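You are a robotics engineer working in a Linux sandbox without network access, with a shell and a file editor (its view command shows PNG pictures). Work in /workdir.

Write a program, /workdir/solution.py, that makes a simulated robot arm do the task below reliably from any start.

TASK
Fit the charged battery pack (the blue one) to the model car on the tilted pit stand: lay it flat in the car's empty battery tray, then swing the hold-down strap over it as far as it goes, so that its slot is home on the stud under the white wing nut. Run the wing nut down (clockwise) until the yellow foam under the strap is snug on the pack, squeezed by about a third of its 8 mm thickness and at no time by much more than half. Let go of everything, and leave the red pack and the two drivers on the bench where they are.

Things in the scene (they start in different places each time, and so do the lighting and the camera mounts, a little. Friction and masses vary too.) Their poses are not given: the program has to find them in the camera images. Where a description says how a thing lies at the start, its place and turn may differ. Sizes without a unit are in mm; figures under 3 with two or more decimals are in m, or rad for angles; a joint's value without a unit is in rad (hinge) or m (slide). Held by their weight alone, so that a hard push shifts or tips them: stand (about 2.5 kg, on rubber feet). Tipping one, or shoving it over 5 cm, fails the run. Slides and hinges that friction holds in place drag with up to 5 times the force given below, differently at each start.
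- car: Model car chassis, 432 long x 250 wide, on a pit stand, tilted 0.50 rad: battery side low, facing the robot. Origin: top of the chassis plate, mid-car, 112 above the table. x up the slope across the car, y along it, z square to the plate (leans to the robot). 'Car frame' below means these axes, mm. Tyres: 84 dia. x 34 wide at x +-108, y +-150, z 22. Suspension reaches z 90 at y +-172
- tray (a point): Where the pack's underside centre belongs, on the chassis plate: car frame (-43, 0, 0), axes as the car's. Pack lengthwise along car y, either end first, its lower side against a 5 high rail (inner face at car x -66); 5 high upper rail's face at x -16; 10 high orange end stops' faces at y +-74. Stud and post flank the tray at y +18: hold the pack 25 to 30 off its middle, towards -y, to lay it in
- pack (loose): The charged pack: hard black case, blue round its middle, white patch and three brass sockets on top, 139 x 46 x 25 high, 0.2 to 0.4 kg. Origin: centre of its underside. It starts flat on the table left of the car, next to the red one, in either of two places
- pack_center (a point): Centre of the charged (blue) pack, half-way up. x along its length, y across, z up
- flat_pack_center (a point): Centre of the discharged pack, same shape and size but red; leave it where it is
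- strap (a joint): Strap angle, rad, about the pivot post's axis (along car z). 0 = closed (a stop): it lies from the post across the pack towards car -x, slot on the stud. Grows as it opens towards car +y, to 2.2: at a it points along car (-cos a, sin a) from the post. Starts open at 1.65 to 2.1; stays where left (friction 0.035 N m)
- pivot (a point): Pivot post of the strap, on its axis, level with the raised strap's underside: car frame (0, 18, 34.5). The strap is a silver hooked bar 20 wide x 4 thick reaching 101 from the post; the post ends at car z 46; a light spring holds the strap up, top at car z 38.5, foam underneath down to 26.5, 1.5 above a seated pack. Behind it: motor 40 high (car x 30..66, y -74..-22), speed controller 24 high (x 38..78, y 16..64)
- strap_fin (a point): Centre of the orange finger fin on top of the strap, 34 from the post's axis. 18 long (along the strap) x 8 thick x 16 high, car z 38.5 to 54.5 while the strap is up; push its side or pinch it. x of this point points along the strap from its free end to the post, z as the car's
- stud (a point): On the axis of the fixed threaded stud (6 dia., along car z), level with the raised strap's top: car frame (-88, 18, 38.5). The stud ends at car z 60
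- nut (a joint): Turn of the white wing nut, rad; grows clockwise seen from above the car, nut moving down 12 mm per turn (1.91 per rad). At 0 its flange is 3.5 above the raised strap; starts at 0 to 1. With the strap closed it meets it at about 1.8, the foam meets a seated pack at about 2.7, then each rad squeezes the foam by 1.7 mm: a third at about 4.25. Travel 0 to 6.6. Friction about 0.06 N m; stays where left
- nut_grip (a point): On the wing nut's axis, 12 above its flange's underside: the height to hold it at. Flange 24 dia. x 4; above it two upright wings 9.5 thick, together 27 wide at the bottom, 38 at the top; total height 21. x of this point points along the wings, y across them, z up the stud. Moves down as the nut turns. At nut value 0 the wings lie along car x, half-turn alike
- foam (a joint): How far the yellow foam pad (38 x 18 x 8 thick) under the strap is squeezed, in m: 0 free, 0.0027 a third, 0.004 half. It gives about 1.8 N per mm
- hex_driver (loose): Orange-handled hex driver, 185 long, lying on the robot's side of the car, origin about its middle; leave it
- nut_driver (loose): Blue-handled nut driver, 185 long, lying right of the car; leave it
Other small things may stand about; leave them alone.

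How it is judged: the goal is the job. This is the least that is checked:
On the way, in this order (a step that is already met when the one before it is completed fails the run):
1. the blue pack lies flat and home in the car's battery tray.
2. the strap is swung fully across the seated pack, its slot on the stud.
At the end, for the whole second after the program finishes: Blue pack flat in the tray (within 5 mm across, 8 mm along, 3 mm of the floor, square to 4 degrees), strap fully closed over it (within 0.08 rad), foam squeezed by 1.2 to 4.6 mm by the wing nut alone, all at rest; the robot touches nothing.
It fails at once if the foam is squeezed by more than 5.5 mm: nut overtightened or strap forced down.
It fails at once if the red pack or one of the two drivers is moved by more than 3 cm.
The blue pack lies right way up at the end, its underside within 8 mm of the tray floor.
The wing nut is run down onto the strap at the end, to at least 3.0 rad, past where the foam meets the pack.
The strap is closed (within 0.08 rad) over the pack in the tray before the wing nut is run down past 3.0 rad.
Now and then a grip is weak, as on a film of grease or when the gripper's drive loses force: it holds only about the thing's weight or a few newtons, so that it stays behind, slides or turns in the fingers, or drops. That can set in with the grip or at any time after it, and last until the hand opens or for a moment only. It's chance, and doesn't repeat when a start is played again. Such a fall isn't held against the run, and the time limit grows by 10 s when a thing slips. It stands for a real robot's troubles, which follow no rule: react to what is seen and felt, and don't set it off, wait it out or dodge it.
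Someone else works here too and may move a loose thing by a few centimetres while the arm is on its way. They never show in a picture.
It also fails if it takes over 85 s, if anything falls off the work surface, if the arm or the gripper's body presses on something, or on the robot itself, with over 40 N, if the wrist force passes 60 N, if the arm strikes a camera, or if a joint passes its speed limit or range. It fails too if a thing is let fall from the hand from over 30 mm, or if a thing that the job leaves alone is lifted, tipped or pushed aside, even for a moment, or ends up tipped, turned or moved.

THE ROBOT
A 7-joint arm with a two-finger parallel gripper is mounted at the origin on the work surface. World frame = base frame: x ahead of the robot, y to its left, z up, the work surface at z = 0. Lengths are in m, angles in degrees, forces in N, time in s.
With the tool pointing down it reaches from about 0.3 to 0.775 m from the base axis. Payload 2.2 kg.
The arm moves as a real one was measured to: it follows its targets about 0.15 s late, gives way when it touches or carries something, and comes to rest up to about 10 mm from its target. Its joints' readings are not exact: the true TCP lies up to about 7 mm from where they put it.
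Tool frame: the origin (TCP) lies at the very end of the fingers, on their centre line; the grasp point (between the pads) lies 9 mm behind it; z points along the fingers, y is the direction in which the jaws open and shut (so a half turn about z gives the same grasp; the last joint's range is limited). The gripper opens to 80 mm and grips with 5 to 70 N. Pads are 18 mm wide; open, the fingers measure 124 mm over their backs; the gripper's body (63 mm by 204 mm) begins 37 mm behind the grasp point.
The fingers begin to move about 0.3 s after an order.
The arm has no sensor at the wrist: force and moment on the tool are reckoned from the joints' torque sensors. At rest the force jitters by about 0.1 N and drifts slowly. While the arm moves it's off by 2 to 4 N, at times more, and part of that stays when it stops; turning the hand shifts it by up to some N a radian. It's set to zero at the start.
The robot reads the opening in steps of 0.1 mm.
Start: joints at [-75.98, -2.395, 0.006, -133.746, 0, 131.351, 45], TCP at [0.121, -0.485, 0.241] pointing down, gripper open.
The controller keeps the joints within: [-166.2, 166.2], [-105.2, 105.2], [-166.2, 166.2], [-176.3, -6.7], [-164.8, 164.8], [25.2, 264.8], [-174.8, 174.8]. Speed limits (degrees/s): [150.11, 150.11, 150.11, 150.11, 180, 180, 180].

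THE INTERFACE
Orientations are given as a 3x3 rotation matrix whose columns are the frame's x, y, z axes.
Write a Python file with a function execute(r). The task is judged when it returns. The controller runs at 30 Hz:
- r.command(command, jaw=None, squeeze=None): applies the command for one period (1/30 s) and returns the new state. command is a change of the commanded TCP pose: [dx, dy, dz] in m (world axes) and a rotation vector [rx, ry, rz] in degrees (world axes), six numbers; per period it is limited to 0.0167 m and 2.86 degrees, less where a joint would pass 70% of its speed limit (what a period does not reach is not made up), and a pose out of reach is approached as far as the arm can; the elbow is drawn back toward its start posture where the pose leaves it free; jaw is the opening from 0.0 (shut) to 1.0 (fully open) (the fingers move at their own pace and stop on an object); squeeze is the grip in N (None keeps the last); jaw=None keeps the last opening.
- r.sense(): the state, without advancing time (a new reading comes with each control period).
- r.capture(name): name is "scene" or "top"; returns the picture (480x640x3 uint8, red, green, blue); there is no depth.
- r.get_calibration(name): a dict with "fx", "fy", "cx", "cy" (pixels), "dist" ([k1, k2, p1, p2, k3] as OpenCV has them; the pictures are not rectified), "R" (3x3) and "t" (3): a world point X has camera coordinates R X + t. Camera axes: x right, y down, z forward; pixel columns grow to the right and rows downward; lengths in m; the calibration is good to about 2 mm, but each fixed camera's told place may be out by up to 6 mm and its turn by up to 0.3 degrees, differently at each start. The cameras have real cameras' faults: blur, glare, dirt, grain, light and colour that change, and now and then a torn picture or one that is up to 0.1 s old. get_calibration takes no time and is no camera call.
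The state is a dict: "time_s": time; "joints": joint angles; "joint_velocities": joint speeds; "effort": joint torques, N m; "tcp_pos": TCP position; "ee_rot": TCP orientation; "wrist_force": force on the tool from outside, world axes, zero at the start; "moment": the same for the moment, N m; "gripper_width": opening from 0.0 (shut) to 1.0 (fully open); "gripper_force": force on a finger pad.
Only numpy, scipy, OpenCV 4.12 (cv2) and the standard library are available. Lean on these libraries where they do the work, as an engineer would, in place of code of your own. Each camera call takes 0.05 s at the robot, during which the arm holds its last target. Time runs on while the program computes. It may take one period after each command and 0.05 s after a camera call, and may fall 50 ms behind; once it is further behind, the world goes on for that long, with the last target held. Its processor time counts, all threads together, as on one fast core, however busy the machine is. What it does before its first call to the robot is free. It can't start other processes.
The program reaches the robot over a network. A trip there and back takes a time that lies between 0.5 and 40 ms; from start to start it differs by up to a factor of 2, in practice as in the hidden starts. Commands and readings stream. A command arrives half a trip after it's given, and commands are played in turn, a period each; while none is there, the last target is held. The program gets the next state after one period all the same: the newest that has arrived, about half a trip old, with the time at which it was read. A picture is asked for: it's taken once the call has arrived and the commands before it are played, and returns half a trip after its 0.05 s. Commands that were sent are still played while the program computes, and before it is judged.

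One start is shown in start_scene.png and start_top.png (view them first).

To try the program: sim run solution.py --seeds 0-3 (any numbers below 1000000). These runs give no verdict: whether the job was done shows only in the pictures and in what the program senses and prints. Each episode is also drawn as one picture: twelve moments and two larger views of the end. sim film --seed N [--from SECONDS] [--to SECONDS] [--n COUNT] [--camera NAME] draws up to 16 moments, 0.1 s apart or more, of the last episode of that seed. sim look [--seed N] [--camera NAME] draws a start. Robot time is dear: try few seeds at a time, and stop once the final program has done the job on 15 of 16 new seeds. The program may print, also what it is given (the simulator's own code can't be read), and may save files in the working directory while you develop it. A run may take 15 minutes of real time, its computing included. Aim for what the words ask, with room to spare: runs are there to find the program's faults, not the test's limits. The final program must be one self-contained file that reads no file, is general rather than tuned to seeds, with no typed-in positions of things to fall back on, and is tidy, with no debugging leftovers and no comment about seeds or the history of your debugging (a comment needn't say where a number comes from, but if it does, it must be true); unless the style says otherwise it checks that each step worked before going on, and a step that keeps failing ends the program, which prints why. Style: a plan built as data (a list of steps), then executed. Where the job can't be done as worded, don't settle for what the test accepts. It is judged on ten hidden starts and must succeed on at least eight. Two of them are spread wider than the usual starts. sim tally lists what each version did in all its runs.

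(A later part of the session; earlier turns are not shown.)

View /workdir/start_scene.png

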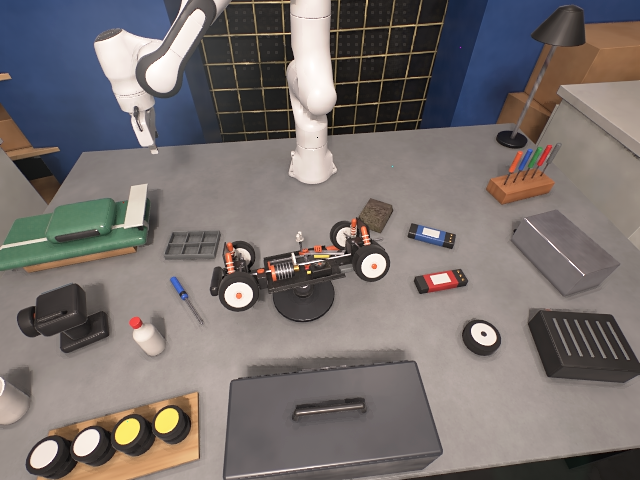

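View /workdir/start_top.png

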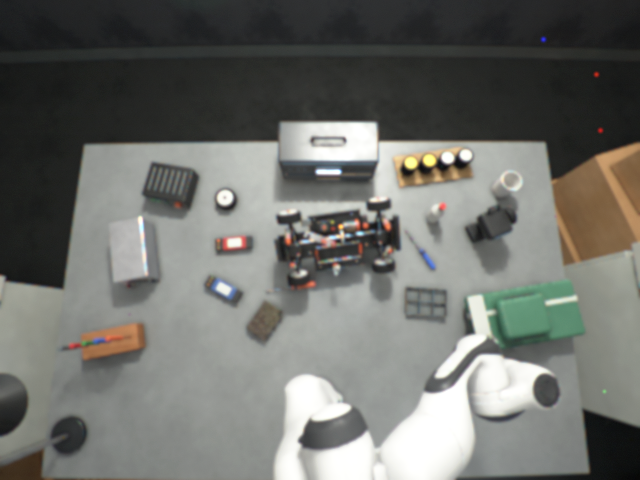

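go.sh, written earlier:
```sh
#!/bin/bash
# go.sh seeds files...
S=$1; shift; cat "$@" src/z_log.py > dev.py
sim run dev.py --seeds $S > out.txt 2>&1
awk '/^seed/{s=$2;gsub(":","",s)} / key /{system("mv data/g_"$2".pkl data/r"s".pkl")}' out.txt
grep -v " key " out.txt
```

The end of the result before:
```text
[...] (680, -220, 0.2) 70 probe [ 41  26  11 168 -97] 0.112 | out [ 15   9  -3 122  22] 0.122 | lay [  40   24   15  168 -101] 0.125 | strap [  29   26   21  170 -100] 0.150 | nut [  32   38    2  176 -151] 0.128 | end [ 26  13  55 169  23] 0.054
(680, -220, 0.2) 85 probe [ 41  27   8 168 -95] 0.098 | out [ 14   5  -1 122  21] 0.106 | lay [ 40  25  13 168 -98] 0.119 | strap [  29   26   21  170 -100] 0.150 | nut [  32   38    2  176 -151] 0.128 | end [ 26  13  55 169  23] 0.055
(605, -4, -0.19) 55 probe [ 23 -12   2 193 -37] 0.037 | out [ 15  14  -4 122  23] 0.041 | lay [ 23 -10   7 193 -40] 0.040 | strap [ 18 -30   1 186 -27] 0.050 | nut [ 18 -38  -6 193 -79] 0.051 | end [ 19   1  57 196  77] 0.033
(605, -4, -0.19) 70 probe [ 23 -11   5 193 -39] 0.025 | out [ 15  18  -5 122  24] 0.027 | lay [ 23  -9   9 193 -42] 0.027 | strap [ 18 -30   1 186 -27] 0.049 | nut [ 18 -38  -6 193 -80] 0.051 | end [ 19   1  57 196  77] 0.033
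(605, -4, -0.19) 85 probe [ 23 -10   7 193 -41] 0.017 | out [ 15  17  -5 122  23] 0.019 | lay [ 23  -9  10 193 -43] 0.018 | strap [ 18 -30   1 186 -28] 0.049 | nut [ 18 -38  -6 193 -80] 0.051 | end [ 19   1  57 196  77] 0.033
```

```bash
cd /workdir; python3 - <<'E'
s=open('src/b_arm.py').read()
s=s.replace("        error = firm * np.clip(gap(now, self.expected), -ERROR_CLIP, ERROR_CLIP)\n","        behind = firm * gap(now, self.expected)\n        error = np.clip(behind, -ERROR_CLIP, ERROR_CLIP)\n")
s=s.replace("        self.trim += GAIN_I * PERIOD * trust * error\n","""        usual = ERROR_CLIP + 3 * np.repeat([np.linalg.norm(pace[:3]), np.linalg.norm(pace[3:])], 3)
        dropped = behind - np.clip(behind, -usual, usual)                   # commands lost near a singularity
        self.trim += PERIOD * (GAIN_I * trust * error + 2.5 * dropped)
""")
open('src/b_arm.py','w').write(s)
s=open('src/c_job.py').read()
s=s.replace("    def stand_aside(",'''    def lean_in(self, goal, stop=None):
        """Come in over the car and take on its tilt.

        The wrist straightens on the way. Passing that point with the hand leaning in the arm's
        own plane, and only then leaning it sideways, keeps the wrist from flipping over.
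        """
        outward = np.r_[goal.pos[:2], 0] / np.linalg.norm(goal.pos[:2])
        fingers = np.sin(0.55) * outward - np.cos(0.55) * Z
        in_plane = Pose(goal.pos, turn(np.cross(goal.rot[:, 2], fingers)) @ goal.rot)
        return (self.travel(upright(goal), stop) or self.arm.move(in_plane, 140, stop, 0.7)
                or self.arm.move(goal.child(12 * Z), 100, stop, 0.4))

    def lean_out(self, stop=None):
        self.rise_from_car(70)
        goal = upright(self.arm.goal)
        self.arm.move(Pose(np.r_[goal.pos[:2], TRAVEL_HEIGHT], goal.rot), 140, stop, 0.7)

    def stand_aside(''')
s=s.replace("\n\nclass Job:","\n\ndef upright(pose):\n    return Pose(pose.pos, pointing_down(pose.yaw))\n\n\nclass Job:").replace("TRAVEL_HEIGHT = 265.0","TRAVEL_HEIGHT = 255.0")
s=s.replace("arm.move(self.car.child([-41, -47, 160], ALONG_TRAY))","self.lean_in(self.car.child([-41, -47, 75], ALONG_TRAY))").replace("arm.move(self.car.child([-41, -47, 165], ALONG_TRAY), 200)","self.lean_out()")
s=s.replace("-GRIP_OFFSET, 165]","-GRIP_OFFSET, 92]").replace("        lifted = Pose(np.r_[arm.goal.pos[:2], TRAVEL_HEIGHT], arm.goal.rot)\n","").replace("any(arm.move(goal, 220, self.pack_gone) for goal in (lifted, over, over.child(75 * Z)))","self.lean_in(over, self.pack_gone)")
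open('src/c_job.py','w').write(s)
s=open('src/b_arm.py').read()
s=s.replace("speed=280.0, stop=None):","speed=280.0, stop=None, turn_rate=0.95):").replace("np.linalg.norm(lean)) / 0.95)","np.linalg.norm(lean)) / turn_rate)")
open('src/b_arm.py','w').write(s)
E
./go.sh 3 src/[abc]_*.py; python3 pl.py 3 20 70;python3 sh.py 3 5 scene
```

```text
seed 3: ran (63.29 s, 1.36 s of it while the program computed)
  peaks (forces smoothed over 0.04 s; joint_speed as a share of its limit): {'wrist_N': 13.01, 'joint_speed': 0.7}; upsets: ['pack was moved 25 mm at 17.0 s']
  printed:
    0.0 car [603.11, -71.78, 0.0] [2.5, -4.0, 0.0] strap 1.85
    0.0 pack ['scene', 'top'] [[549.07, 357.87, 2.94], [545.91, 358.53, 2.94]] [[0.83, 1.0, 0.28], [0.82, 1.0, 0.08]]
    9.5 touch [-41.44, -46.81, 2.19]
    11.9 touch [-41.13, -64.53, 7.47]
    13.6 touch [-49.83, -57.55, 4.37]
    13.6 offset [1.87, 0.47, 2.19] [-36.51, 25.64, 19.8, -138.86, -7.84, 189.86, -57.65]
    18.7 pack ['scene'] [[536.91, 379.33, 2.94]] [[0.81, 0.98, 0.27]]
    18.7 grasp 124.33 1 78.0
    23.6 gripped 45.32 69.95 [0.39, 0.01, -0.52] [-0.39, -2.5, 1.63]
    29.1 in hand [29.02, 10.69, -0.05, 0.82, 0.8, 0.34] [23.77, 10.26, -0.04, 0.8, 0.8, 0.34] 69.95 [-1.05, -1.12, -4.36] [-40.35, 9.95, 33.51, -144.88, 33.29, 181.52, -87.26]
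    32.2 landed [-40.6, -0.47, -0.51] [-40.39, -29.51, 10.14]
    33.0 slid [-40.97, 0.18, 0.3]
    33.6 down [-40.61, -0.73, -0.96] [-40.56, -29.7, 9.88]
    43.0 at fin 14.01 0.0 [16.64, 17.14, -11.8, -133.52, 49.98, 178.95, 107.19]
    46.2 swung [-34.09, 23.55, 46.58] 1.9
    46.8 pushed [-35.16, 14.77, 47.59] 4.38 14.01 [-34.03, 16.37, 22.04, -144.11, -21.81, 188.32, 51.06]
    54.5 nut 10.88 46.34 [-88.38, 16.28, 48.89] 0.5 [-54.6, 20.2, 35.85, -137.15, -105.93, 177.68, -24.07]
    59.4 turned 10.43 51.14 [-88.52, 17.21, 40.23] 4.25 [-101.16, 79.86, 75.95, -146.61, -135.41, 127.6, 172.53]
seed 3 drawn, picture: /workdir/pics/film_20_3.png
1 run
```

View /workdir/pics/a.png

View /workdir/pics/p.png

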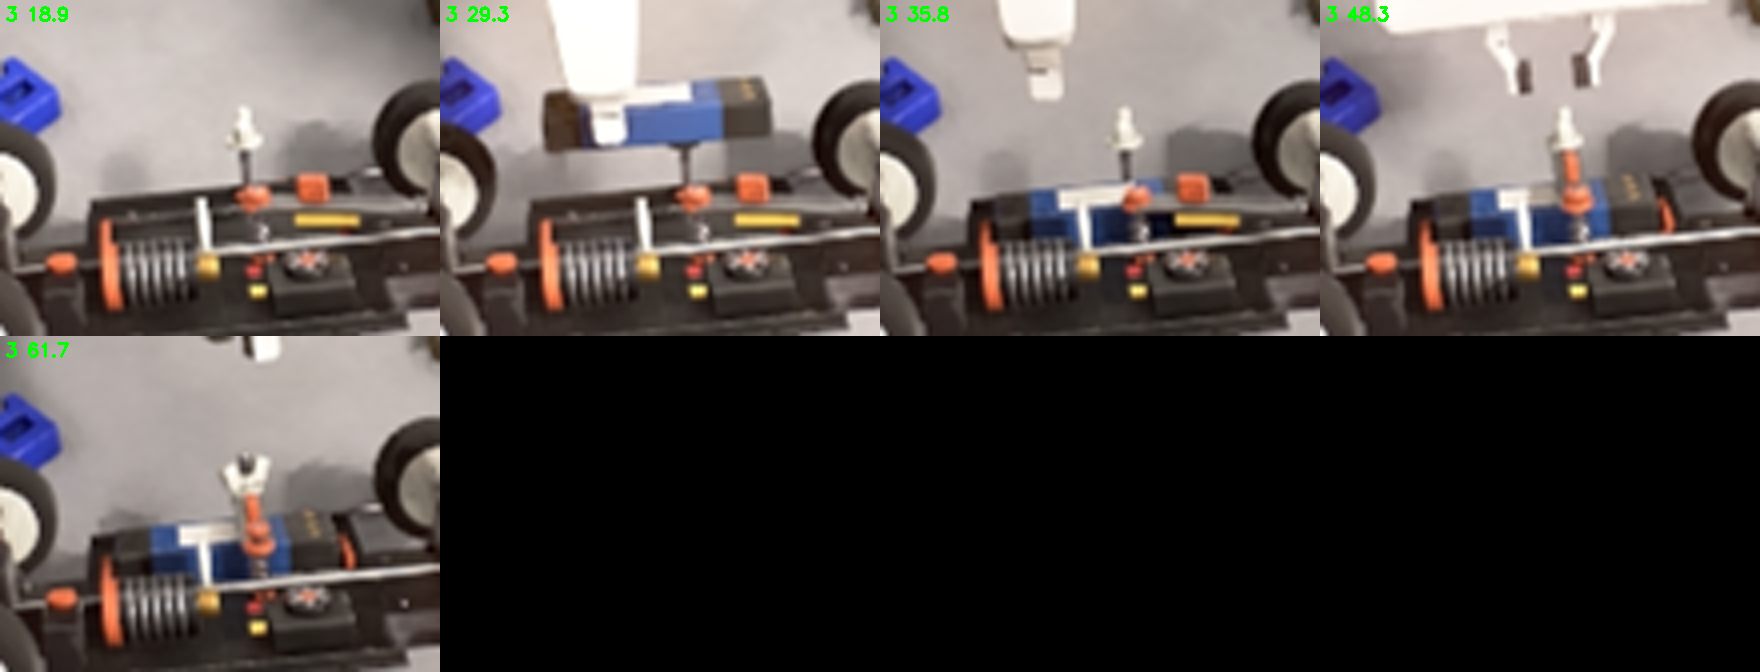

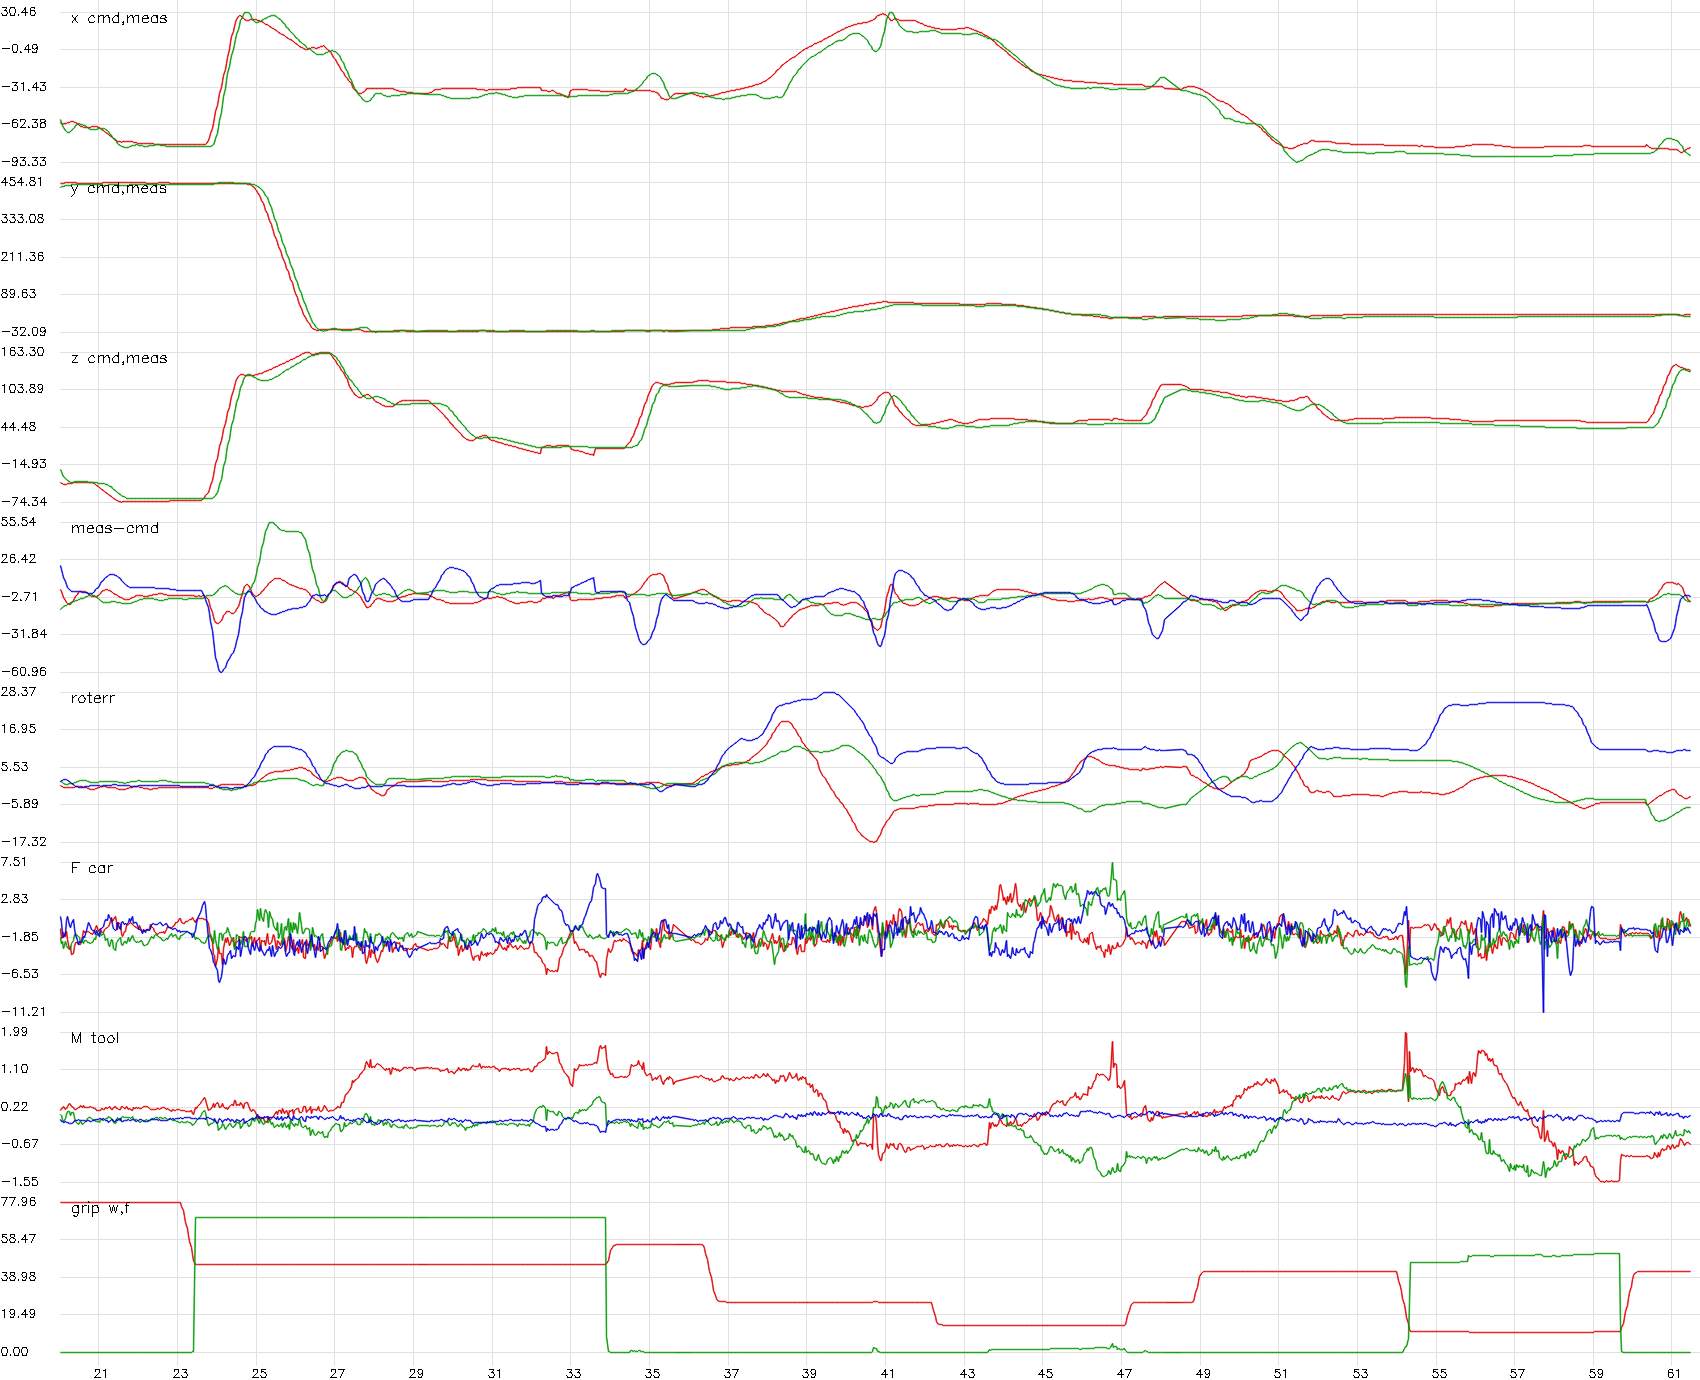

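```bash
cd /workdir; python3 - <<'E'
s=open('src/b_arm.py').read()
a=s.index("    def spin_to(");b=s.index("    def settle(")
s=s[:a]+'''    def turns_to(self, goal):
        """The lean and the twist that take the hand to `goal`, and the last joint's angle there.

        The twist goes the way round that keeps that joint in its range.
        """
        start = self.goal
        axis = np.cross(start.rot[:, 2], goal.rot[:, 2])
        lean = axis / np.sinc(np.arcsin(np.linalg.norm(axis)) / np.pi)
        left = (turn(lean) @ start.rot).T @ goal.rot
        untwisted = self.wrist + goal.bearing - start.bearing
        wrist = wrap(untwisted + np.arctan2(left[1, 0], left[0, 0]))
        return lean, wrist - untwisted, wrist

    def move(self, goal, speed=300.0, stop=None, turn_rate=0.95):
        """Go straight to `goal`. True if `stop` ended the move early."""
        start = self.goal
        lean, twist, _ = self.turns_to(goal)
        shift = goal.pos - start.pos
        duration = 0.3 + max(np.linalg.norm(shift) / speed, np.linalg.norm([*lean, twist]) / turn_rate)

        def path(share):
            return Pose(start.pos + share * shift, turn(share * lean) @ start.rot @ turn(share * twist * Z))

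        return self.follow(path, duration, stop)

'''+s[b:]
s=s.replace("ramp=0.4):","ramp=0.33):").replace("""            if stop and stop():
                return True""","""            if stop and stop():
                self.rebase()
                return True""").replace("within=1.0, patience=1.2","within=1.2, patience=0.9")
s=s.replace("""                break

    def solids""","""                break
        self.rebase()

    def solids""")
open('src/b_arm.py','w').write(s)

s=open('src/a_vision.py').read()
s=s.replace('''self.rot[0, 0])
''','''self.rot[0, 0])

    @property
    def bearing(self):
        return np.arctan2(self.pos[1], self.pos[0])

    def within(self, frame):
        return Pose(frame.to_local(self.pos), frame.rot.T @ self.rot)
''',1)
a=s.index('    """A step did not work;');b=s.index("\n\n# ---------------------------------------------------------------- geometry")
s=s[:a]+'    """A step did not work; the message says why."""\n'+s[b:]
s=s.replace('''not to be seen")

    grey =''','''not to be seen")
    return fit_wheel_rims(view, place)


def fit_wheel_rims(view, place):
    grey =''')
s=s.replace("def bench_pose","def flat_pose").replace("bench_pose","flat_pose")
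s=s.replace('''def search_bench(views, centre, reach, hue=1):
    """Rough (x, y, yaw) of the best pack-like patch near `centre`; hue 1 is blue, -1 red."""''','''def search_for_pack(views, grounds, centre, reach, hue=1):
    """Rough (x, y, yaw) of the most pack-like thing near `centre`; hue 1 is blue, -1 red.

    `grounds` holds, for each camera, the frame on whose xy plane the pack lies.
    """''')
s=s.replace("        flat = np.log(cv2.remap(view.image, view.project(plane).astype(np.float32), None, cv2.INTER_LINEAR) + 0.1)","        pixels = view.project(grounds[view.name].to_world(plane)).astype(np.float32)\n        flat = np.log(cv2.remap(view.image, pixels, None, cv2.INTER_LINEAR) + 0.1)")
a=s.index("def pack_on_bench");b=s.index("    seeing =")
s=s[:a]+'''def flat_pack_fits(views, grounds, centre, reach):
    """Fits of the blue pack lying flat near `centre`, for each camera that sees it."""
    x, y, yaw = search_for_pack(views, grounds, centre, reach)

    def fit(view, heading):
        return fit_pack(view, lambda *place: grounds[view.name].child(*flat_pose(*place)), [x, y, heading])

    ways = [{view.name: fit(view, heading) for view in views} for heading in (yaw, yaw - np.pi)]
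'''+s[b:]
s=s.replace("def fit_pack(view, pose_of, start, scale):","def fit_pack(view, pose_of, start):").replace("Adjust the values given to","Adjust the two lengths and the angle given to").replace("    values = np.array(start, float)\n","    values, scale = np.array(start, float), np.array([1, 1, 0.02])\n")
s=s.replace("\n\ndef strap_frame",'''

def pitched_pack_fit(view, frame, along, height, pitches):
    """Fit (along, height, pitch) of a pack that lies along the x axis of `frame`, turned about its y axis."""
    def fit(heading, first_pitch):
        def pose_of(x, z, pitch):
            return frame.child(np.zeros(3), turn(pitch * Y)).child([x, 0, z], turn(heading * Z))

        return fit_pack(view, pose_of, [along, height, first_pitch])

    return max((fit(*start) for start in product((0, np.pi), pitches)), key=lambda fit: (is_blue_pack(fit), fit.match))


def strap_frame''')
open('src/a_vision.py','w').write(s)
E
cat > src/c_job.py <<'E'

# ---------------------------------------------------------------- the job

TIP_HALF_THICKNESS, TIP_HALF_WIDTH = 14.3, 9.0      # of the shut fingertips
PAD_CENTRE = 8.0                                    # behind the TCP; a held pack pivots about it
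GRIP_OFFSET, GRIP_HEIGHT = 30.0, 9.0                # the TCP from the pack's middle and above its underside
TRAVEL_HEIGHT = 255.0                               # above the bench: clears the whole car
WORK_HEIGHT = 74.0                                  # above the chassis plate: clears the nut and the fin
ALONG_TRAY = pointing_down(np.pi / 2)

# How the pack lies in the fingers: its middle and its underside from the pads' centre, and how far it droops.
Hold = namedtuple("Hold", "along height droop")


def upright(pose):
    return Pose(pose.pos, pointing_down(pose.yaw))


class Job:
    """What is known of the scene, and the actions, checks and recoveries that the plan names."""

    def __init__(self, robot):
        self.arm = Arm(robot)
        self.seen_car = {}                  # the car's pose as each camera has it
        self.car = None                     # from here on, poses are as the arm's readings have them
        self.pack = self.red_pack = None
        self.grasp = None                   # where the hand took the pack from the bench
        self.facing = 1                     # which way along the tool's x axis the held pack's long end points
        self.hold = None
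        self.strap = None
        self.nut = 0.5                      # the middle of its starting range; the jaws square it up

    def say(self, *a):
        print('%.1f' % self.arm.state["time_s"], *[np.round(np.array(x, float), 2).tolist() if not isinstance(x, str) else x for x in a])

    # ---- getting about

    def tcp_on_car(self):
        return self.car.to_local(self.arm.pose.pos)

    def leaning(self):
        return self.arm.goal.rot[2, 2] > -np.cos(CAR_TILT / 2)

    def rise_from_car(self, height=WORK_HEIGHT, speed=90.0):
        lift = height - self.car.to_local(self.arm.goal.pos)[2]
        if lift > 0:
            self.arm.move(self.arm.goal.shifted(lift * self.car.rot[:, 2]), speed)

    def travel(self, goal, stop=None):
        """Go to above `goal` at a height that clears the car. True if `stop` ended it early."""
        arm = self.arm

        def above(pose):
            return upright(Pose(np.r_[pose.pos[:2], TRAVEL_HEIGHT], pose.rot))

        if self.leaning():
            self.rise_from_car(speed=130)
            arm.move(above(arm.goal), 140, turn_rate=0.75)
        elif arm.goal.pos[2] < TRAVEL_HEIGHT - 30 and arm.move(above(arm.goal), stop=stop):
            return True
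        return arm.move(above(goal), stop=stop)

    def lean_in(self, goal, stop=None):
        """Go to `goal` over the car, taking on the car's tilt if the hand is still upright.

        The wrist straightens on the way. Passing that point with the hand leaning in the arm's
        own plane, and only then leaning it sideways, keeps the wrist from flipping over.
        """
        if not self.leaning():
            fingers = turn(goal.bearing * Z) @ [np.sin(0.55), 0, -np.cos(0.55)]
            in_plane = Pose(goal.to_world(-8 * Z), turn(np.cross(goal.rot[:, 2], fingers)) @ goal.rot)
            if self.travel(goal, stop) or self.arm.move(in_plane, 140, stop, 0.7):
                return True
            return self.arm.move(goal, 100, stop, 0.4)
        return self.arm.move(goal, 110, stop, 0.7)

    def stand_aside(self):
        """Take the arm to the right of the car, out of both cameras' way."""
        start, bearing = self.arm.goal, self.car.bearing - 0.6
        self.travel(Pose(turn(bearing * Z) @ (480 * X), pointing_down(start.yaw + bearing - start.bearing)))

    # ---- the car

    def find_car(self):
        views = [self.arm.look(name) for name in CAMERAS]
        by_wheels = car_from_wheels(views[0])
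        by_colour = car_from_orange_parts(views[1], by_wheels)
        self.seen_car = {"scene": car_pose(*by_wheels), "top": car_pose(*by_colour)}
        self.car = car_pose(*(by_wheels + by_colour) / 2)
        self.see_strap(views, 1.4)
        self.say('car', by_wheels, by_colour - by_wheels)

    def see_strap(self, views, least=-0.2):
        angles = np.arange(least, 2.25, 0.015)
        evidence = np.mean([strap_evidence(view, self.seen_car[view.name], angles) for view in views], axis=0)
        self.say('strap', angles[evidence.argmax()], evidence.max())
        if evidence.max() < 0.2:
            raise StepFailed("the strap's fin is not to be seen")
        self.strap = angles[evidence.argmax()]

    def look_at_car(self):
        """A scene picture; if it shows that the stand has shifted, the car's poses follow."""
        view, before = self.arm.look("scene"), self.seen_car["scene"]
        shift = car_pose(*fit_wheel_rims(view, [*before.pos[:2], before.yaw])).within(before)
        if np.linalg.norm(shift.to_world(STUD) - STUD) > 1.5:
            self.say('SHIFTED', shift.pos, shift.yaw)
            self.car = self.car.child(*shift)
            self.seen_car = {name: car.child(*shift) for name, car in self.seen_car.items()}
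        return view

    def touch(self, start, direction, reach):
        """Creep from `start` along `direction` until a pad touches; where that is, all in the car's frame."""
        arm = self.arm
        arm.move(self.car.child(start, ALONG_TRAY), 80)
        arm.settle(1.3, 0.7)
        if arm.touching():
            arm.wait(0.5)
        if arm.touching() or not arm.creep(self.car.rot @ direction, reach, arm.touching):
            raise StepFailed("the tray was not felt where it was seen")
        arm.tick()
        self.say('touch', self.tcp_on_car())
        return self.tcp_on_car()

    def feel_tray(self):
        """Touch the tray's floor, an end stop and the lower rail with the shut fingers."""
        self.arm.set_jaws(0, 30)
        self.lean_in(self.car.child([-41, -48, WORK_HEIGHT - 8], ALONG_TRAY))
        floor = self.touch([-41, -48, 15], -Z, 35)[2]
        end = self.touch([-41, -50, floor + 4], -Y, 35)[1]
        rail = self.touch([-41, end + 6, floor + 2.8], -X, 28)[0]
        offset = np.array([rail - LOWER_RAIL_X - TIP_HALF_THICKNESS, end + END_STOP_Y - TIP_HALF_WIDTH, floor])
        self.say('offset', offset, self.arm.state['joints'].round())
        self.car = self.car.child(offset)
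        self.arm.move(self.car.child([-46, -56, 10], ALONG_TRAY), 100)

    # ---- taking the pack

    def spot_pack(self, centre, reach):
        """Look for the two packs on the bench. True if the blue one is seen."""
        views = [self.arm.look(name) for name in CAMERAS]
        for view in views:
            view.hide([self.seen_car[view.name].to_world(solid) for solid in CAR_SOLIDS])
        benches = {name: flat_pose(*(car.pos - self.car.pos)[:2], 0) for name, car in self.seen_car.items()}
        fits = flat_pack_fits(views, benches, centre, reach)
        self.say('pack', str(list(fits)), [np.r_[f.values, f[1:]] for f in fits.values()])
        if not fits:
            return False
        places = np.array([fit.values for fit in fits.values()])
        weights = np.array([fit.visible ** 4 * (2 if name == "scene" else 1) for name, fit in fits.items()])
        weights *= (np.abs(places - places[weights.argmax()]) < [15, 15, 0.12]).all(1)
        self.pack = flat_pose(*np.average(places, 0, weights)).shifted((self.car.pos[2] - CAR_HEIGHT) * Z)
        if len(fits) == len(views) or self.red_pack is None:
            self.red_pack = flat_pose(*search_for_pack(views, benches, self.pack.pos[:2], (200, 200), hue=-1))
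        return True

    def find_pack(self):
        if not self.spot_pack(*WITHIN_REACH):
            raise StepFailed("the blue pack is not to be seen on the bench")

    def choose_grasp(self):
        """The end to hold the pack by and the way round to hold it: clear of the car, easy on the wrist."""
        car = self.car.to_world(np.vstack(CAR_SOLIDS))
        red = self.red_pack.to_world(PACK_FOOTPRINT)
        options = []
        for end, facing in product((1, -1), (1, -1)):
            grasp = self.pack.child([-end * GRIP_OFFSET, 0, GRIP_HEIGHT], pointing_down(0 if end == facing else np.pi))
            to_car = np.linalg.norm(np.maximum(np.abs(grasp.to_local(car)[:, :2]) - HAND_HALF_SIZE, 0), axis=1).min()
            along, across, _ = np.abs(grasp.to_local(red)).T
            room = 2 * (across[along < 22].min(initial=100) - TIP_HALF_THICKNESS - 12)
            _, twist, wrist = self.arm.turns_to(grasp)
            cost = (abs(twist) + 4 * (facing < 0) + 100 * (abs(wrist) > 2.7)
                    + 0.5 * max(30 - to_car, 0) + 0.3 * max(62 - room, 0))
            options.append((cost, grasp, facing, np.clip(room, 60, 78), to_car))
        _, self.grasp, self.facing, opening, to_car = min(options, key=lambda option: option[0])
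        self.say('grasp', self.facing, opening, to_car)
        self.arm.set_jaws(opening)

    def approach_pack(self):
        """Hover over the pack and look again, as someone may have moved it meanwhile."""
        arm = self.arm
        self.choose_grasp()
        self.travel(self.grasp)
        arm.move(self.grasp.shifted(150 * Z))
        arm.settle(2.5, 0.3)
        if not self.spot_pack(self.pack.pos[:2], (90, 90)):
            self.travel(Pose(turn(-0.6 * Z) @ arm.goal.pos, turn(-0.6 * Z) @ arm.goal.rot))
            arm.settle(2.5, 0.3)
            self.find_pack()
        self.choose_grasp()
        if np.linalg.norm((self.grasp.pos - arm.goal.pos)[:2]) > 50 or abs(arm.turns_to(self.grasp)[1]) > 0.5:
            self.travel(self.grasp)

    def close_on_pack(self, grasp):
        arm = self.arm
        resists = arm.resists(grasp.rot[:, 2], 10)
        for above, speed, within, patience in ((32, 170, 2.5, 1.5), (0, 50, 1.5, 0.6)):
            if arm.move(grasp.child(-above * Z), speed, lambda: resists() or arm.touching()):
                raise StepFailed("the hand met something on its way down to the pack")
            arm.settle(within, patience)
        arm.work_jaws(0, 70)
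        self.say('gripped', arm.opening, arm.pad_force, grasp.to_local(arm.pose.pos))
        if self.pack_gone():
            raise StepFailed("the jaws did not close on the pack")

    def grip_pack(self):
        self.close_on_pack(self.grasp)

    def pack_gone(self):
        return self.arm.jaw > 0 or abs(self.arm.opening - 2 * PACK_HALF_WIDTH) > 4

    def pads(self, tool):
        """The frame between the pads: x to the pack's long end, z up the fingers."""
        return tool.child(-PAD_CENTRE * Z, pointing_down(0 if self.facing > 0 else np.pi))

    def see_hold(self):
        """How the pack lies in the fingers, or None if the scene camera cannot tell."""
        view = self.look_at_car()
        pads = self.seen_car["scene"].child(*self.pads(self.arm.pose).within(self.car))
        for droops in ([0.03], [0.03, 0.3, 0.6, 0.9, 1.2]):
            fit = pitched_pack_fit(view, pads, GRIP_OFFSET, -GRIP_HEIGHT - PAD_CENTRE, droops)
            self.say('hold', fit.values, fit[1:], self.arm.pad_force, self.arm.state['joints'].round())
            if fit.match > 0.7 and fit.blueness > 0.1 and abs(fit.values[2]) < 0.15:
                break
        return Hold(*fit.values) if is_blue_pack(fit) else None

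    def lift_pack(self):
        arm = self.arm
        if arm.move(Pose(np.r_[arm.goal.pos[:2], TRAVEL_HEIGHT - 10], arm.goal.rot), 200, self.pack_gone):
            raise StepFailed("the pack slipped out of the fingers")
        arm.wait(0.25)

    def check_pack_level(self):
        hold = self.see_hold()
        if hold and hold.droop > 0.25:
            raise StepFailed("the pack has turned in the fingers")

    def over_tray(self):
        return self.car.child([-41, -GRIP_OFFSET, WORK_HEIGHT + 8], pointing_down(self.facing * np.pi / 2))

    def carry_pack(self):
        arm, calm = self.arm, self.arm.force
        if self.lean_in(self.over_tray(), lambda: self.pack_gone() or np.linalg.norm(arm.force - calm) > 14):
            raise StepFailed("the pack slipped, or met something, on its way to the car")
        arm.settle(1.5, 0.6)

    def check_hold(self):
        self.hold = hold = self.see_hold()
        if not (hold and 21 < hold.along < 48 and -28 < hold.height < -12 and -0.15 < hold.droop < 0.6):
            raise StepFailed("the pack does not lie well in the fingers")

    # ---- laying it in

    def lay_pack(self):
        """Lower the pack between the end stops, slide it to the lower rail and press it flat.

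        A drooping end lands first, and the pack then levels itself by pivoting between the pads.
        """
        arm, car, hold = self.arm, self.car, self.hold
        underside, down = np.array([hold.along, 0, hold.height]), -car.rot[:, 2]
        hand = self.over_tray()

        def holding_at(*place):
            return hand.shifted(car.to_world(place) - self.pads(hand).to_world(underside))

        def place():
            return car.to_local(self.pads(arm.pose).to_world(underside))

        landed = arm.resists(down, 7)
        if not arm.move(holding_at(-40, 0, 18), 60, lambda: landed() or self.pack_gone()):
            arm.settle(1.0)
        at_rail = arm.resists(-car.rot[:, 0], 3.5)
        arm.creep(down, place()[2] + 8, lambda: landed() or self.pack_gone())
        self.say('landed', place())
        if self.pack_gone():
            raise StepFailed("the pack slipped out of the fingers over the tray")
        if place()[2] > 8:
            raise StepFailed("the pack came to rest above the tray's floor")
        arm.move(arm.goal.shifted(-1.2 * down), 20)
        arm.move(holding_at(TRAY_X - 3, 0, place()[2] + 1), 8, at_rail)
        arm.rebase()
        self.say('slid', place())
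        arm.creep(down, 12, landed)
        self.say('down', place(), self.tcp_on_car())

    def release_pack(self):
        self.arm.work_jaws(56)
        self.rise_from_car()

    def check_pack_seated(self):
        view, car = self.look_at_car(), self.seen_car["scene"]
        strap = strap_frame(self.strap).to_world(grid([-12, 102], [-11, 11], [25, 40]))
        fin = strap_frame(self.strap).to_world(grid([23, 45], [-5, 5], [38, 56]))
        view.hide([car.to_world(solid) for solid in (strap, fin, *BEHIND_TRAY)])
        fit = pitched_pack_fit(view, car.child(TRAY_X * X, turn(np.pi / 2 * Z)), 0, 0, [0])
        self.say('seated', fit.values, fit[1:])
        if fit.match < 0.4 or fit.blueness < 0.05 or (np.abs(fit.values) > [8, 4, 0.06]).any():
            raise StepFailed("the pack is not seen flat in the tray")

    # ---- getting the pack back

    def put_pack_back(self):
        """Set the pack down where it came from; a hanging end lands first and the hand swings down round it."""
        arm, reach = self.arm, PACK_HALF_LENGTH + GRIP_OFFSET
        self.travel(self.grasp)
        arm.move(self.grasp.shifted((reach + 25) * Z), 200)
        arm.wait(0.3)
        arm.creep(-Z, reach + 20, arm.resists(-Z, 7), 55)
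        start = arm.goal
        slope = np.arcsin(np.clip((start.pos[2] - self.grasp.pos[2] + 3) / reach, 0, 1))
        long_end = self.pads(start).rot[:, 0]

        def swing(share):
            now = slope * (1 - share)
            return start.shifted(reach * ((np.cos(slope) - np.cos(now)) * long_end + (np.sin(now) - np.sin(slope)) * Z))

        arm.wait(0.3)
        arm.follow(swing, 0.6 + 2.5 * slope, arm.resists(-Z, 10))
        arm.work_jaws(62)
        arm.move(arm.goal.shifted(150 * Z), 200)

    def retake_from_tray(self):
        """Find the pack where it lies askew on the tray and grip it again."""
        views = [self.arm.look("top")]
        fits = flat_pack_fits(views, self.seen_car, (TRAY_X, 0), (40, 70))
        x, y, yaw = fits["top"].values if fits else search_for_pack(views, self.seen_car, (TRAY_X, 0), (40, 70))
        skew = wrap(2 * yaw - np.pi) / 2
        self.say('retake', len(fits), x, y, skew)
        if not fits or abs(x - TRAY_X) > 20 or abs(y) > 45 or abs(skew) > 0.4:
            raise StepFailed("the blue pack is not lying right way up on the bench or on the tray")
        self.facing = 1
        along = min(-GRIP_OFFSET, -GRIP_OFFSET - y)
        grasp = self.car.child(*flat_pose(x, y, skew).child([0, along, GRIP_HEIGHT + 3], ALONG_TRAY))
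        self.arm.set_jaws(66)
        self.lean_in(grasp.child((GRIP_HEIGHT - WORK_HEIGHT) * Z))
        self.close_on_pack(grasp)
        self.rise_from_car(speed=60)

    def regain_pack(self):
        """Find out where the pack has got to; the name of the step to go on from."""
        arm = self.arm
        if not self.pack_gone():
            self.put_pack_back()
        else:
            arm.work_jaws(max(arm.opening, 60))
            if self.leaning():
                self.rise_from_car()
            elif arm.goal.pos[2] < 150:
                arm.move(Pose(np.r_[arm.goal.pos[:2], 160], arm.goal.rot), 200)
        arm.wait(0.3)
        if self.spot_pack(*WITHIN_REACH):
            return "approach the pack"
        with suppress(StepFailed):
            self.check_pack_seated()
            return "close the strap"
        self.stand_aside()
        arm.wait(0.3)
        if self.spot_pack(*WITHIN_REACH):
            return "approach the pack"
        self.retake_from_tray()
        return "carry the pack over the tray"

    # ---- the strap

    def behind_fin(self, angle, height, gap=0.0):
        """The hand's pose with its shut fingertips `gap` from the fin's open side."""
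        reach = TIP_HALF_THICKNESS * abs(np.sin(angle)) + TIP_HALF_WIDTH * abs(np.cos(angle))
        place = strap_frame(angle).to_world([FIN_RADIUS + 1, -(FIN_THICKNESS / 2 + reach + gap), height])
        return self.car.child(place, ALONG_TRAY)

    def close_strap(self):
        """Push the fin round until the strap stops, rising a little so as not to drag the foam onto the pack."""
        arm, start, closing = self.arm, self.strap, -self.car.rot[:, 1]
        arm.set_jaws(0, 30)
        self.lean_in(self.behind_fin(start, WORK_HEIGHT - 4, 8))
        arm.settle(3, 0.6)
        if arm.move(self.behind_fin(start, 44, 8), 50, arm.touching):
            raise StepFailed("the fingers came down on the strap")
        calm = np.mean(arm.forces, axis=0)

        def swing(share):
            return self.behind_fin(start * (1 - share), 44 + 2 * share, max(8 - 40 * share, 3))

        jammed = arm.follow(swing, 0.6 + start / 0.8, lambda: np.linalg.norm(arm.force - calm) > 14, ramp=0.15)
        self.say('swung', self.tcp_on_car(), (arm.force - calm) @ self.car.rot)
        if not jammed:
            arm.creep(closing, 20, lambda: (calm - arm.force) @ closing > 8, 12)
            arm.rebase()
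        short = (self.behind_fin(0, 46).pos - arm.pose.pos) @ closing
        self.say('pushed', self.tcp_on_car(), short, (arm.force - calm) @ self.car.rot, arm.state['joints'].round())
        arm.move(arm.goal.shifted(-9 * closing), 40)
        self.rise_from_car()
        if short > 2.2:
            raise StepFailed("the strap stopped short of the stud")

    def check_strap_closed(self):
        self.see_strap([self.look_at_car()])
        if self.strap > 0.07:
            raise StepFailed("the strap is not seen closed")

    def find_strap_again(self):
        self.rise_from_car(WORK_HEIGHT + 15)
        self.arm.wait(0.3)
        self.see_strap([self.look_at_car()])

    # ---- the wing nut

    def at_nut(self, angle, flip, height=None):
        height = height or NUT_FLANGE_Z + 7.5 - NUT_LEAD * angle
        return self.car.child(STUD + height * Z, pointing_down(flip - angle))

    def jaw_angle(self, near):
        """The nut angle that the jaws stand at: of those a half turn apart, the one nearest `near`."""
        return near + wrap(2 * (-self.arm.pose.within(self.car).yaw - near)) / 2

    def turn_nut(self):
        """Grip the wings and turn them towards NUT_SNUG as far as the wrist and the grip allow."""
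        arm, start = self.arm, self.nut
        flip = min((0, np.pi), key=lambda flip: abs(arm.turns_to(self.at_nut(start, flip))[2] + 1.25))
        arm.set_jaws(44)
        self.lean_in(self.at_nut(start, flip, WORK_HEIGHT))
        arm.settle(3, 0.6)
        if arm.move(self.at_nut(start, flip), 50, arm.touching):
            raise StepFailed("the fingers came down on the wing nut")
        arm.settle()
        arm.work_jaws(0, 60)
        self.say('nut', arm.opening, arm.pad_force, self.tcp_on_car(), self.jaw_angle(start), arm.state['joints'].round())

        def grip_lost():
            return abs(arm.opening - WING_THICKNESS - 1) > 3.5

        if grip_lost():
            raise StepFailed("the jaws did not close flat on the wings")
        centring = arm.pose.pos - self.at_nut(start, flip).pos

        def screw(share):
            self.nut = self.jaw_angle(self.nut)
            return self.at_nut(start + share * (NUT_SNUG - start), flip).shifted(centring)

        arm.follow(screw, 0.5 + abs(NUT_SNUG - start) / 0.8, lambda: grip_lost() or arm.wrist > 2.7, firm=0, ramp=0.15)
        arm.wait(0.3, firm=0)
        self.nut = self.jaw_angle(self.nut)
        self.say('turned', arm.opening, arm.pad_force, self.tcp_on_car(), self.nut, arm.state['joints'].round())
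        if grip_lost():
            self.nut -= np.clip((arm.opening - WING_THICKNESS) / (2 * TIP_HALF_WIDTH), 0, 0.8)
            raise StepFailed("the wings turned in the jaws")

    def release_nut(self):
        self.arm.work_jaws(44)
        self.rise_from_car()

    def run_nut_down(self):
        self.turn_nut()
        self.release_nut()

    def check_nut_snug(self):
        if abs(self.nut - NUT_SNUG) > 0.2:
            raise StepFailed(f"the wing nut stands at {self.nut:.2f} rad")

    def withdraw(self):
        self.rise_from_car(WORK_HEIGHT + 25)
        self.arm.wait(0.3)


# ---------------------------------------------------------------- the plan

# `action` and then each of `checks` may raise StepFailed. `recover` then puts things right and may
# name the step to go on from; otherwise the same step is tried again, `tries` times in all.
Step = namedtuple("Step", "name action checks recover tries", defaults=((), None, 3))

PLAN = [
    Step("find the car", Job.find_car),
    Step("find the pack", Job.find_pack),
    Step("feel the tray", Job.feel_tray, recover=Job.rise_from_car),
    Step("approach the pack", Job.approach_pack),
    Step("grip the pack", Job.grip_pack, recover=Job.regain_pack),
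    Step("lift the pack", Job.lift_pack, [Job.check_pack_level], Job.regain_pack),
    Step("carry the pack over the tray", Job.carry_pack, [Job.check_hold], Job.regain_pack),
    Step("lay the pack in the tray", Job.lay_pack, recover=Job.regain_pack),
    Step("let go of the pack", Job.release_pack, [Job.check_pack_seated], Job.regain_pack),
    Step("close the strap", Job.close_strap, [Job.check_strap_closed], Job.find_strap_again),
    Step("run the nut down", Job.run_nut_down, [Job.check_nut_snug], Job.release_nut, tries=4),
    Step("withdraw", Job.withdraw, [Job.check_strap_closed, Job.check_pack_seated], tries=2),
]


def execute(r):
    job, failures, index = Job(r), Counter(), 0
    names = [step.name for step in PLAN]
    while index < len(PLAN):
        step = PLAN[index]
        try:
            for part in (step.action, *step.checks):
                part(job)
            index += 1
        except StepFailed as failure:
            failures[step.name] += 1
            print(f"'{step.name}' failed: {failure}")
            if failures[step.name] == step.tries:
                print(f"Stopping: '{step.name}' failed {step.tries} times.")
                return
            try:
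                resume = step.recover and step.recover(job)
            except StepFailed as reason:
                print(f"Stopping: {reason}.")
                return
            index = names.index(resume or step.name)
    print(f"Done: pack seated, strap closed, wing nut at {job.nut:.2f} rad.")
E
python3 - <<'E'
s=open('src/a_vision.py').read()
s=s.replace("from collections import deque, namedtuple\n","from collections import Counter, deque, namedtuple\nfrom contextlib import suppress\n").replace("least_squares, minimize","least_squares")
s=s.replace("CAR_SOLIDS = car_solids()\n","""CAR_SOLIDS = car_solids()
BEHIND_TRAY = [grid([-8, 34], [-15, -5], [0, 42]),          # spur gear
               grid([-10, 10], [7, 29], [0, 48]),           # pivot post
               grid([10, 18], [-120, 120], [-10, 22]),      # drive shaft
               grid([30, 66], [-80, -20], [0, 40])]         # motor
PACK_FOOTPRINT = grid(np.linspace(-1, 1, 29) * PACK_HALF_LENGTH, np.linspace(-1, 1, 7) * PACK_HALF_WIDTH, [0])
""").replace('CAMERAS = ("scene", "top")\n','CAMERAS = ("scene", "top")\nWITHIN_REACH = (510, 130), (290, 450)       # middle and half size of the bench area that is searched\n')
open('src/a_vision.py','w').write(s)
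s=open('src/b_arm.py').read()
s=s.replace("    def links(","    def touching(self):\n        return self.pad_force > 0.3\n\n    def links(").replace("FULL_OPENING = 80.0\n","FULL_OPENING = 80.0\nHAND_HALF_SIZE = np.array([32.0, 102.0])\n")
open('src/b_arm.py','w').write(s)
E
./go.sh 0-2 src/[abc]_*.py
```

```text
seed 0: stopped at 78.02 s: the program stopped with an error, or used up its computing time (78.02 s, 1.62 s of it while the program computed)
  peaks (forces smoothed over 0.04 s; joint_speed as a share of its limit): {'wrist_N': 12.8, 'joint_speed': 0.59}
  printed:
    Traceback (most recent call last):
      File "/workdir/dev.py", line 1074, in execute
        _pk.dump(dict(cal=cal,log=s.log,pics=s.pics,s0=s0),open('data/g_%s.pkl'%k,'wb'))
        ~~~~~~~~^^^^^^^^^^^^^^^^^^^^^^^^^^^^^^^^^^^^^^^^^^^^^^^^^^^^^^^^^^^^^^^^^^^^^^^^
    OSError: [Errno 27] File too large
    0.0 strap 2.04 0.99
    0.0 car [570.15, -212.63, -0.21] [11.0, 4.0, 0.0]
    0.0 pack ['scene', 'top'] [[354.88, 315.51, -2.54, 0.82, 1.0, 0.21], [361.0, 307.36, -2.51, 0.82, 1.0, 0.12]]
    9.5 touch [-41.31, -47.99, 0.65]
    11.7 touch [-41.28, -65.07, 6.45]
    13.1 touch [-46.83, -57.7, 3.33]
    13.1 offset [4.87, -0.07, 0.65] [-50.0, 27.0, 21.0, -137.0, -7.0, 189.0, -59.0]
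    13.5 grasp 1.0 78.0 241.94
    18.9 pack ['scene'] [[358.63, 314.78, -2.53, 0.83, 1.0, 0.21]]
    18.9 grasp 1.0 78.0 243.07
    22.6 gripped 45.91 68.2 [-0.2, -0.83, -0.52]
    24.3 hold [25.74, -10.1, 0.05] [0.82, 0.43, 0.15] 68.2 [35.0, -2.0, 6.0, -133.0, -1.0, 131.0, -128.0]
    29.6 hold [33.2, -15.73, 0.01] [0.73, 0.71, 0.32] 68.27 [-52.0, 10.0, 32.0, -144.0, 33.0, 181.0, -88.0]
    32.9 landed [-40.88, -0.32, 7.22]
    34.1 slid [-44.86, 0.21, 7.81]
    34.5 down [-45.23, -0.53, 7.55] [-45.17, -33.72, 15.29]
    36.1 seated [3.06, 13.89, -0.01] [0.62, 0.59, 0.26]
    'let go of the pack' failed: the pack is not seen flat in the tray
    37.3 pack [] []
    37.3 seated [3.17, 14.2, -0.0] [0.61, 0.6, 0.27]
    40.5 pack [] []
    40.5 retake 1.0 -58.16 -15.41 -0.07
    47.0 gripped 47.55 66.28 [-1.27, 0.53, 0.75]
    49.0 hold [45.42, -15.94, -0.01] [0.75, 0.74, 0.3] 66.3 [-70.0, 12.0, 42.0, -146.0, -10.0, 183.0, -53.0]
    53.4 landed [-44.35, 6.72, 3.2]
    54.9 slid [-45.04, -0.33, 4.78]
    55.3 down [-45.82, -0.14, 2.07] [-45.91, -45.54, 10.09]
    57.0 seated [6.57, 13.45, -0.03] [0.6, 0.58, 0.28]
    'let go of the pack' failed: the pack is not seen flat in the tray
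    58.2 pack [] []
    58.2 seated [6.55, 13.42, -0.03] [0.6, 0.59, 0.29]
    61.4 pack [] []
    61.4 retake 1.0 -56.31 -11.88 -0.02
    67.8 gripped 47.55 66.35 [-1.42, 0.42, 0.74]
    69.9 hold [45.39, -16.76, -0.02] [0.74, 0.74, 0.29] 66.45 [-69.0, 12.0, 42.0, -146.0, -7.0, 183.0, -56.0]
    74.2 landed [-44.2, 6.66, 2.14]
    75.7 slid [-45.18, -0.11, 3.21]
    76.1 down [-46.05, 0.09, 1.89] [-46.15, -45.28, 10.76]
    77.8 seated [6.23, 13.41, -0.03] [0.58, 0.58, 0.26]
    'let go of the pack' failed: the pack is not seen flat in the tray
    Stopping: 'let go of the pack' failed 3 times.
seed 1: ran (58.77 s, 1.21 s of it while the program computed)
  peaks (forces smoothed over 0.04 s; joint_speed as a share of its limit): {'wrist_N': 14.28, 'joint_speed': 0.56}
  printed:
    0.0 strap 1.86 0.89
    0.0 car [584.01, -152.87, 0.14] [-8.0, 10.5, 0.0]
    0.0 pack ['scene', 'top'] [[535.35, 400.06, 1.18, 0.84, 1.0, 0.23], [536.82, 399.39, 1.19, 0.79, 1.0, 0.22]]
    10.3 touch [-41.32, -48.08, 1.13]
    12.9 touch [-41.13, -72.42, 5.72]
    14.1 touch [-48.26, -66.39, 4.1]
    14.1 offset [3.44, -7.42, 1.13] [-64.0, 31.0, 38.0, -135.0, -2.0, 182.0, -86.0]
    14.4 grasp 1.0 60.15 236.98
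    19.3 pack ['scene'] [[538.82, 393.03, 1.18, 0.83, 1.0, 0.24]]
    19.3 grasp 1.0 60.0 229.59
    23.5 gripped 45.32 69.68 [0.06, 0.06, -1.08]
    25.2 hold [28.64, -15.93, 0.01] [0.82, 0.51, 0.18] 69.63 [31.0, 20.0, 4.0, -103.0, -2.0, 124.0, 14.0]
    30.2 hold [32.92, -19.49, -0.01] [0.81, 0.84, 0.36] 69.66 [-49.0, 10.0, 31.0, -139.0, 51.0, 169.0, -122.0]
    33.3 landed [-40.16, -0.2, -0.93]
    34.5 slid [-42.42, -1.02, 2.08]
    35.0 down [-41.5, -0.91, -1.08] [-41.41, -33.83, 10.4]
    36.7 seated [-2.95, -1.7, -0.02] [0.69, 0.32, 0.31]
    42.0 swung [-35.1, 34.71, 45.89] [2.24, 3.59, -2.56]
    42.6 pushed [-36.57, 31.0, 45.98] 0.0 [0.38, 8.09, -0.76] [-64.0, 19.0, 48.0, -145.0, 11.0, 184.0, -85.0]
    43.7 strap -0.0 0.75
    48.0 nut 10.73 57.2 [-87.01, 18.38, 48.05] 0.5 [-72.0, 21.0, 46.0, -151.0, -21.0, 189.0, -125.0]
    53.5 turned 10.73 57.2 [-87.41, 19.44, 40.72] 4.23 [-75.0, 26.0, 59.0, -150.0, 29.0, 192.0, 45.0]
    56.0 strap -0.05 0.67
    56.0 seated [-11.31, -2.73, -0.01] [0.66, 0.41, 0.29]
    'withdraw' failed: the pack is not seen flat in the tray
    57.0 strap -0.05 0.65
    57.0 seated [-11.31, -2.58, -0.01] [0.67, 0.41, 0.29]
    'withdraw' failed: the pack is not seen flat in the tray
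    Stopping: 'withdraw' failed 2 times.
seed 2: ran (57.73 s, 1.23 s of it while the program computed)
  peaks (forces smoothed over 0.04 s; joint_speed as a share of its limit): {'wrist_N': 11.19, 'joint_speed': 0.69}; upsets: ['pack was moved 19 mm at 17.8 s']
  printed:
    0.0 strap 1.98 1.03
    0.0 car [544.01, -172.35, -0.18] [7.0, -3.0, 0.0]
    0.0 pack ['scene', 'top'] [[496.98, 267.21, -0.35, 0.83, 1.0, 0.27], [496.69, 265.28, -0.34, 0.87, 1.0, 0.15]]
    9.2 touch [-41.19, -48.16, 2.48]
    11.7 touch [-40.86, -68.1, 7.23]
    13.2 touch [-50.85, -61.83, 5.72]
    13.2 offset [0.85, -3.1, 2.48] [-51.0, 23.0, 21.0, -145.0, -12.0, 193.0, -56.0]
    13.6 grasp 1.0 78.0 102.48
    18.2 pack ['scene'] [[512.45, 255.22, -0.35, 0.8, 1.0, 0.26]]
    18.2 grasp 1.0 78.0 91.67
    22.4 gripped 45.47 69.31 [0.29, 0.03, 1.21]
    24.1 hold [34.02, -19.78, 0.04] [0.91, 0.43, 0.3] 69.31 [18.0, 12.0, 7.0, -115.0, -2.0, 127.0, -88.0]
    28.3 hold [29.95, -16.13, 0.02] [0.86, 0.76, 0.37] 69.34 [-12.0, 4.0, -3.0, -147.0, 57.0, 175.0, -107.0]
    31.7 landed [-39.52, -0.97, -0.08]
    32.8 slid [-41.24, -2.18, 0.73]
    33.2 down [-41.17, -2.08, 0.11] [-41.32, -32.05, 8.17]
    34.9 seated [1.63, -2.62, 0.02] [0.53, 0.27, 0.2]
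    40.4 swung [-34.83, 33.73, 45.17] [0.67, 0.9, -2.26]
    42.0 pushed [-37.33, 17.7, 46.47] -13.3 [-3.5, 7.3, -2.19] [-40.0, 11.0, 21.0, -151.0, -4.0, 190.0, -51.0]
    43.1 SHIFTED [-0.41, -10.33, 0.22] 0.08
    43.1 strap -0.0 0.85
    48.0 nut 10.14 59.87 [-86.95, 17.93, 48.22] 0.5 [-43.0, 12.0, 15.0, -157.0, -24.0, 198.0, -105.0]
    53.4 turned 9.99 61.4 [-87.27, 19.58, 42.06] 4.23 [-80.0, 25.0, 56.0, -159.0, 7.0, 204.0, 73.0]
    55.9 strap 0.01 0.65
    55.9 seated [0.21, -1.68, -0.01] [0.58, 0.39, 0.3]
    Done: pack seated, strap closed, wing nut at 4.23 rad.
seed 0 drawn, picture: /workdir/pics/film_23_0.png
seed 1 drawn, picture: /workdir/pics/film_23_1.png
seed 2 drawn, picture: /workdir/pics/film_23_2.png
3 run
```

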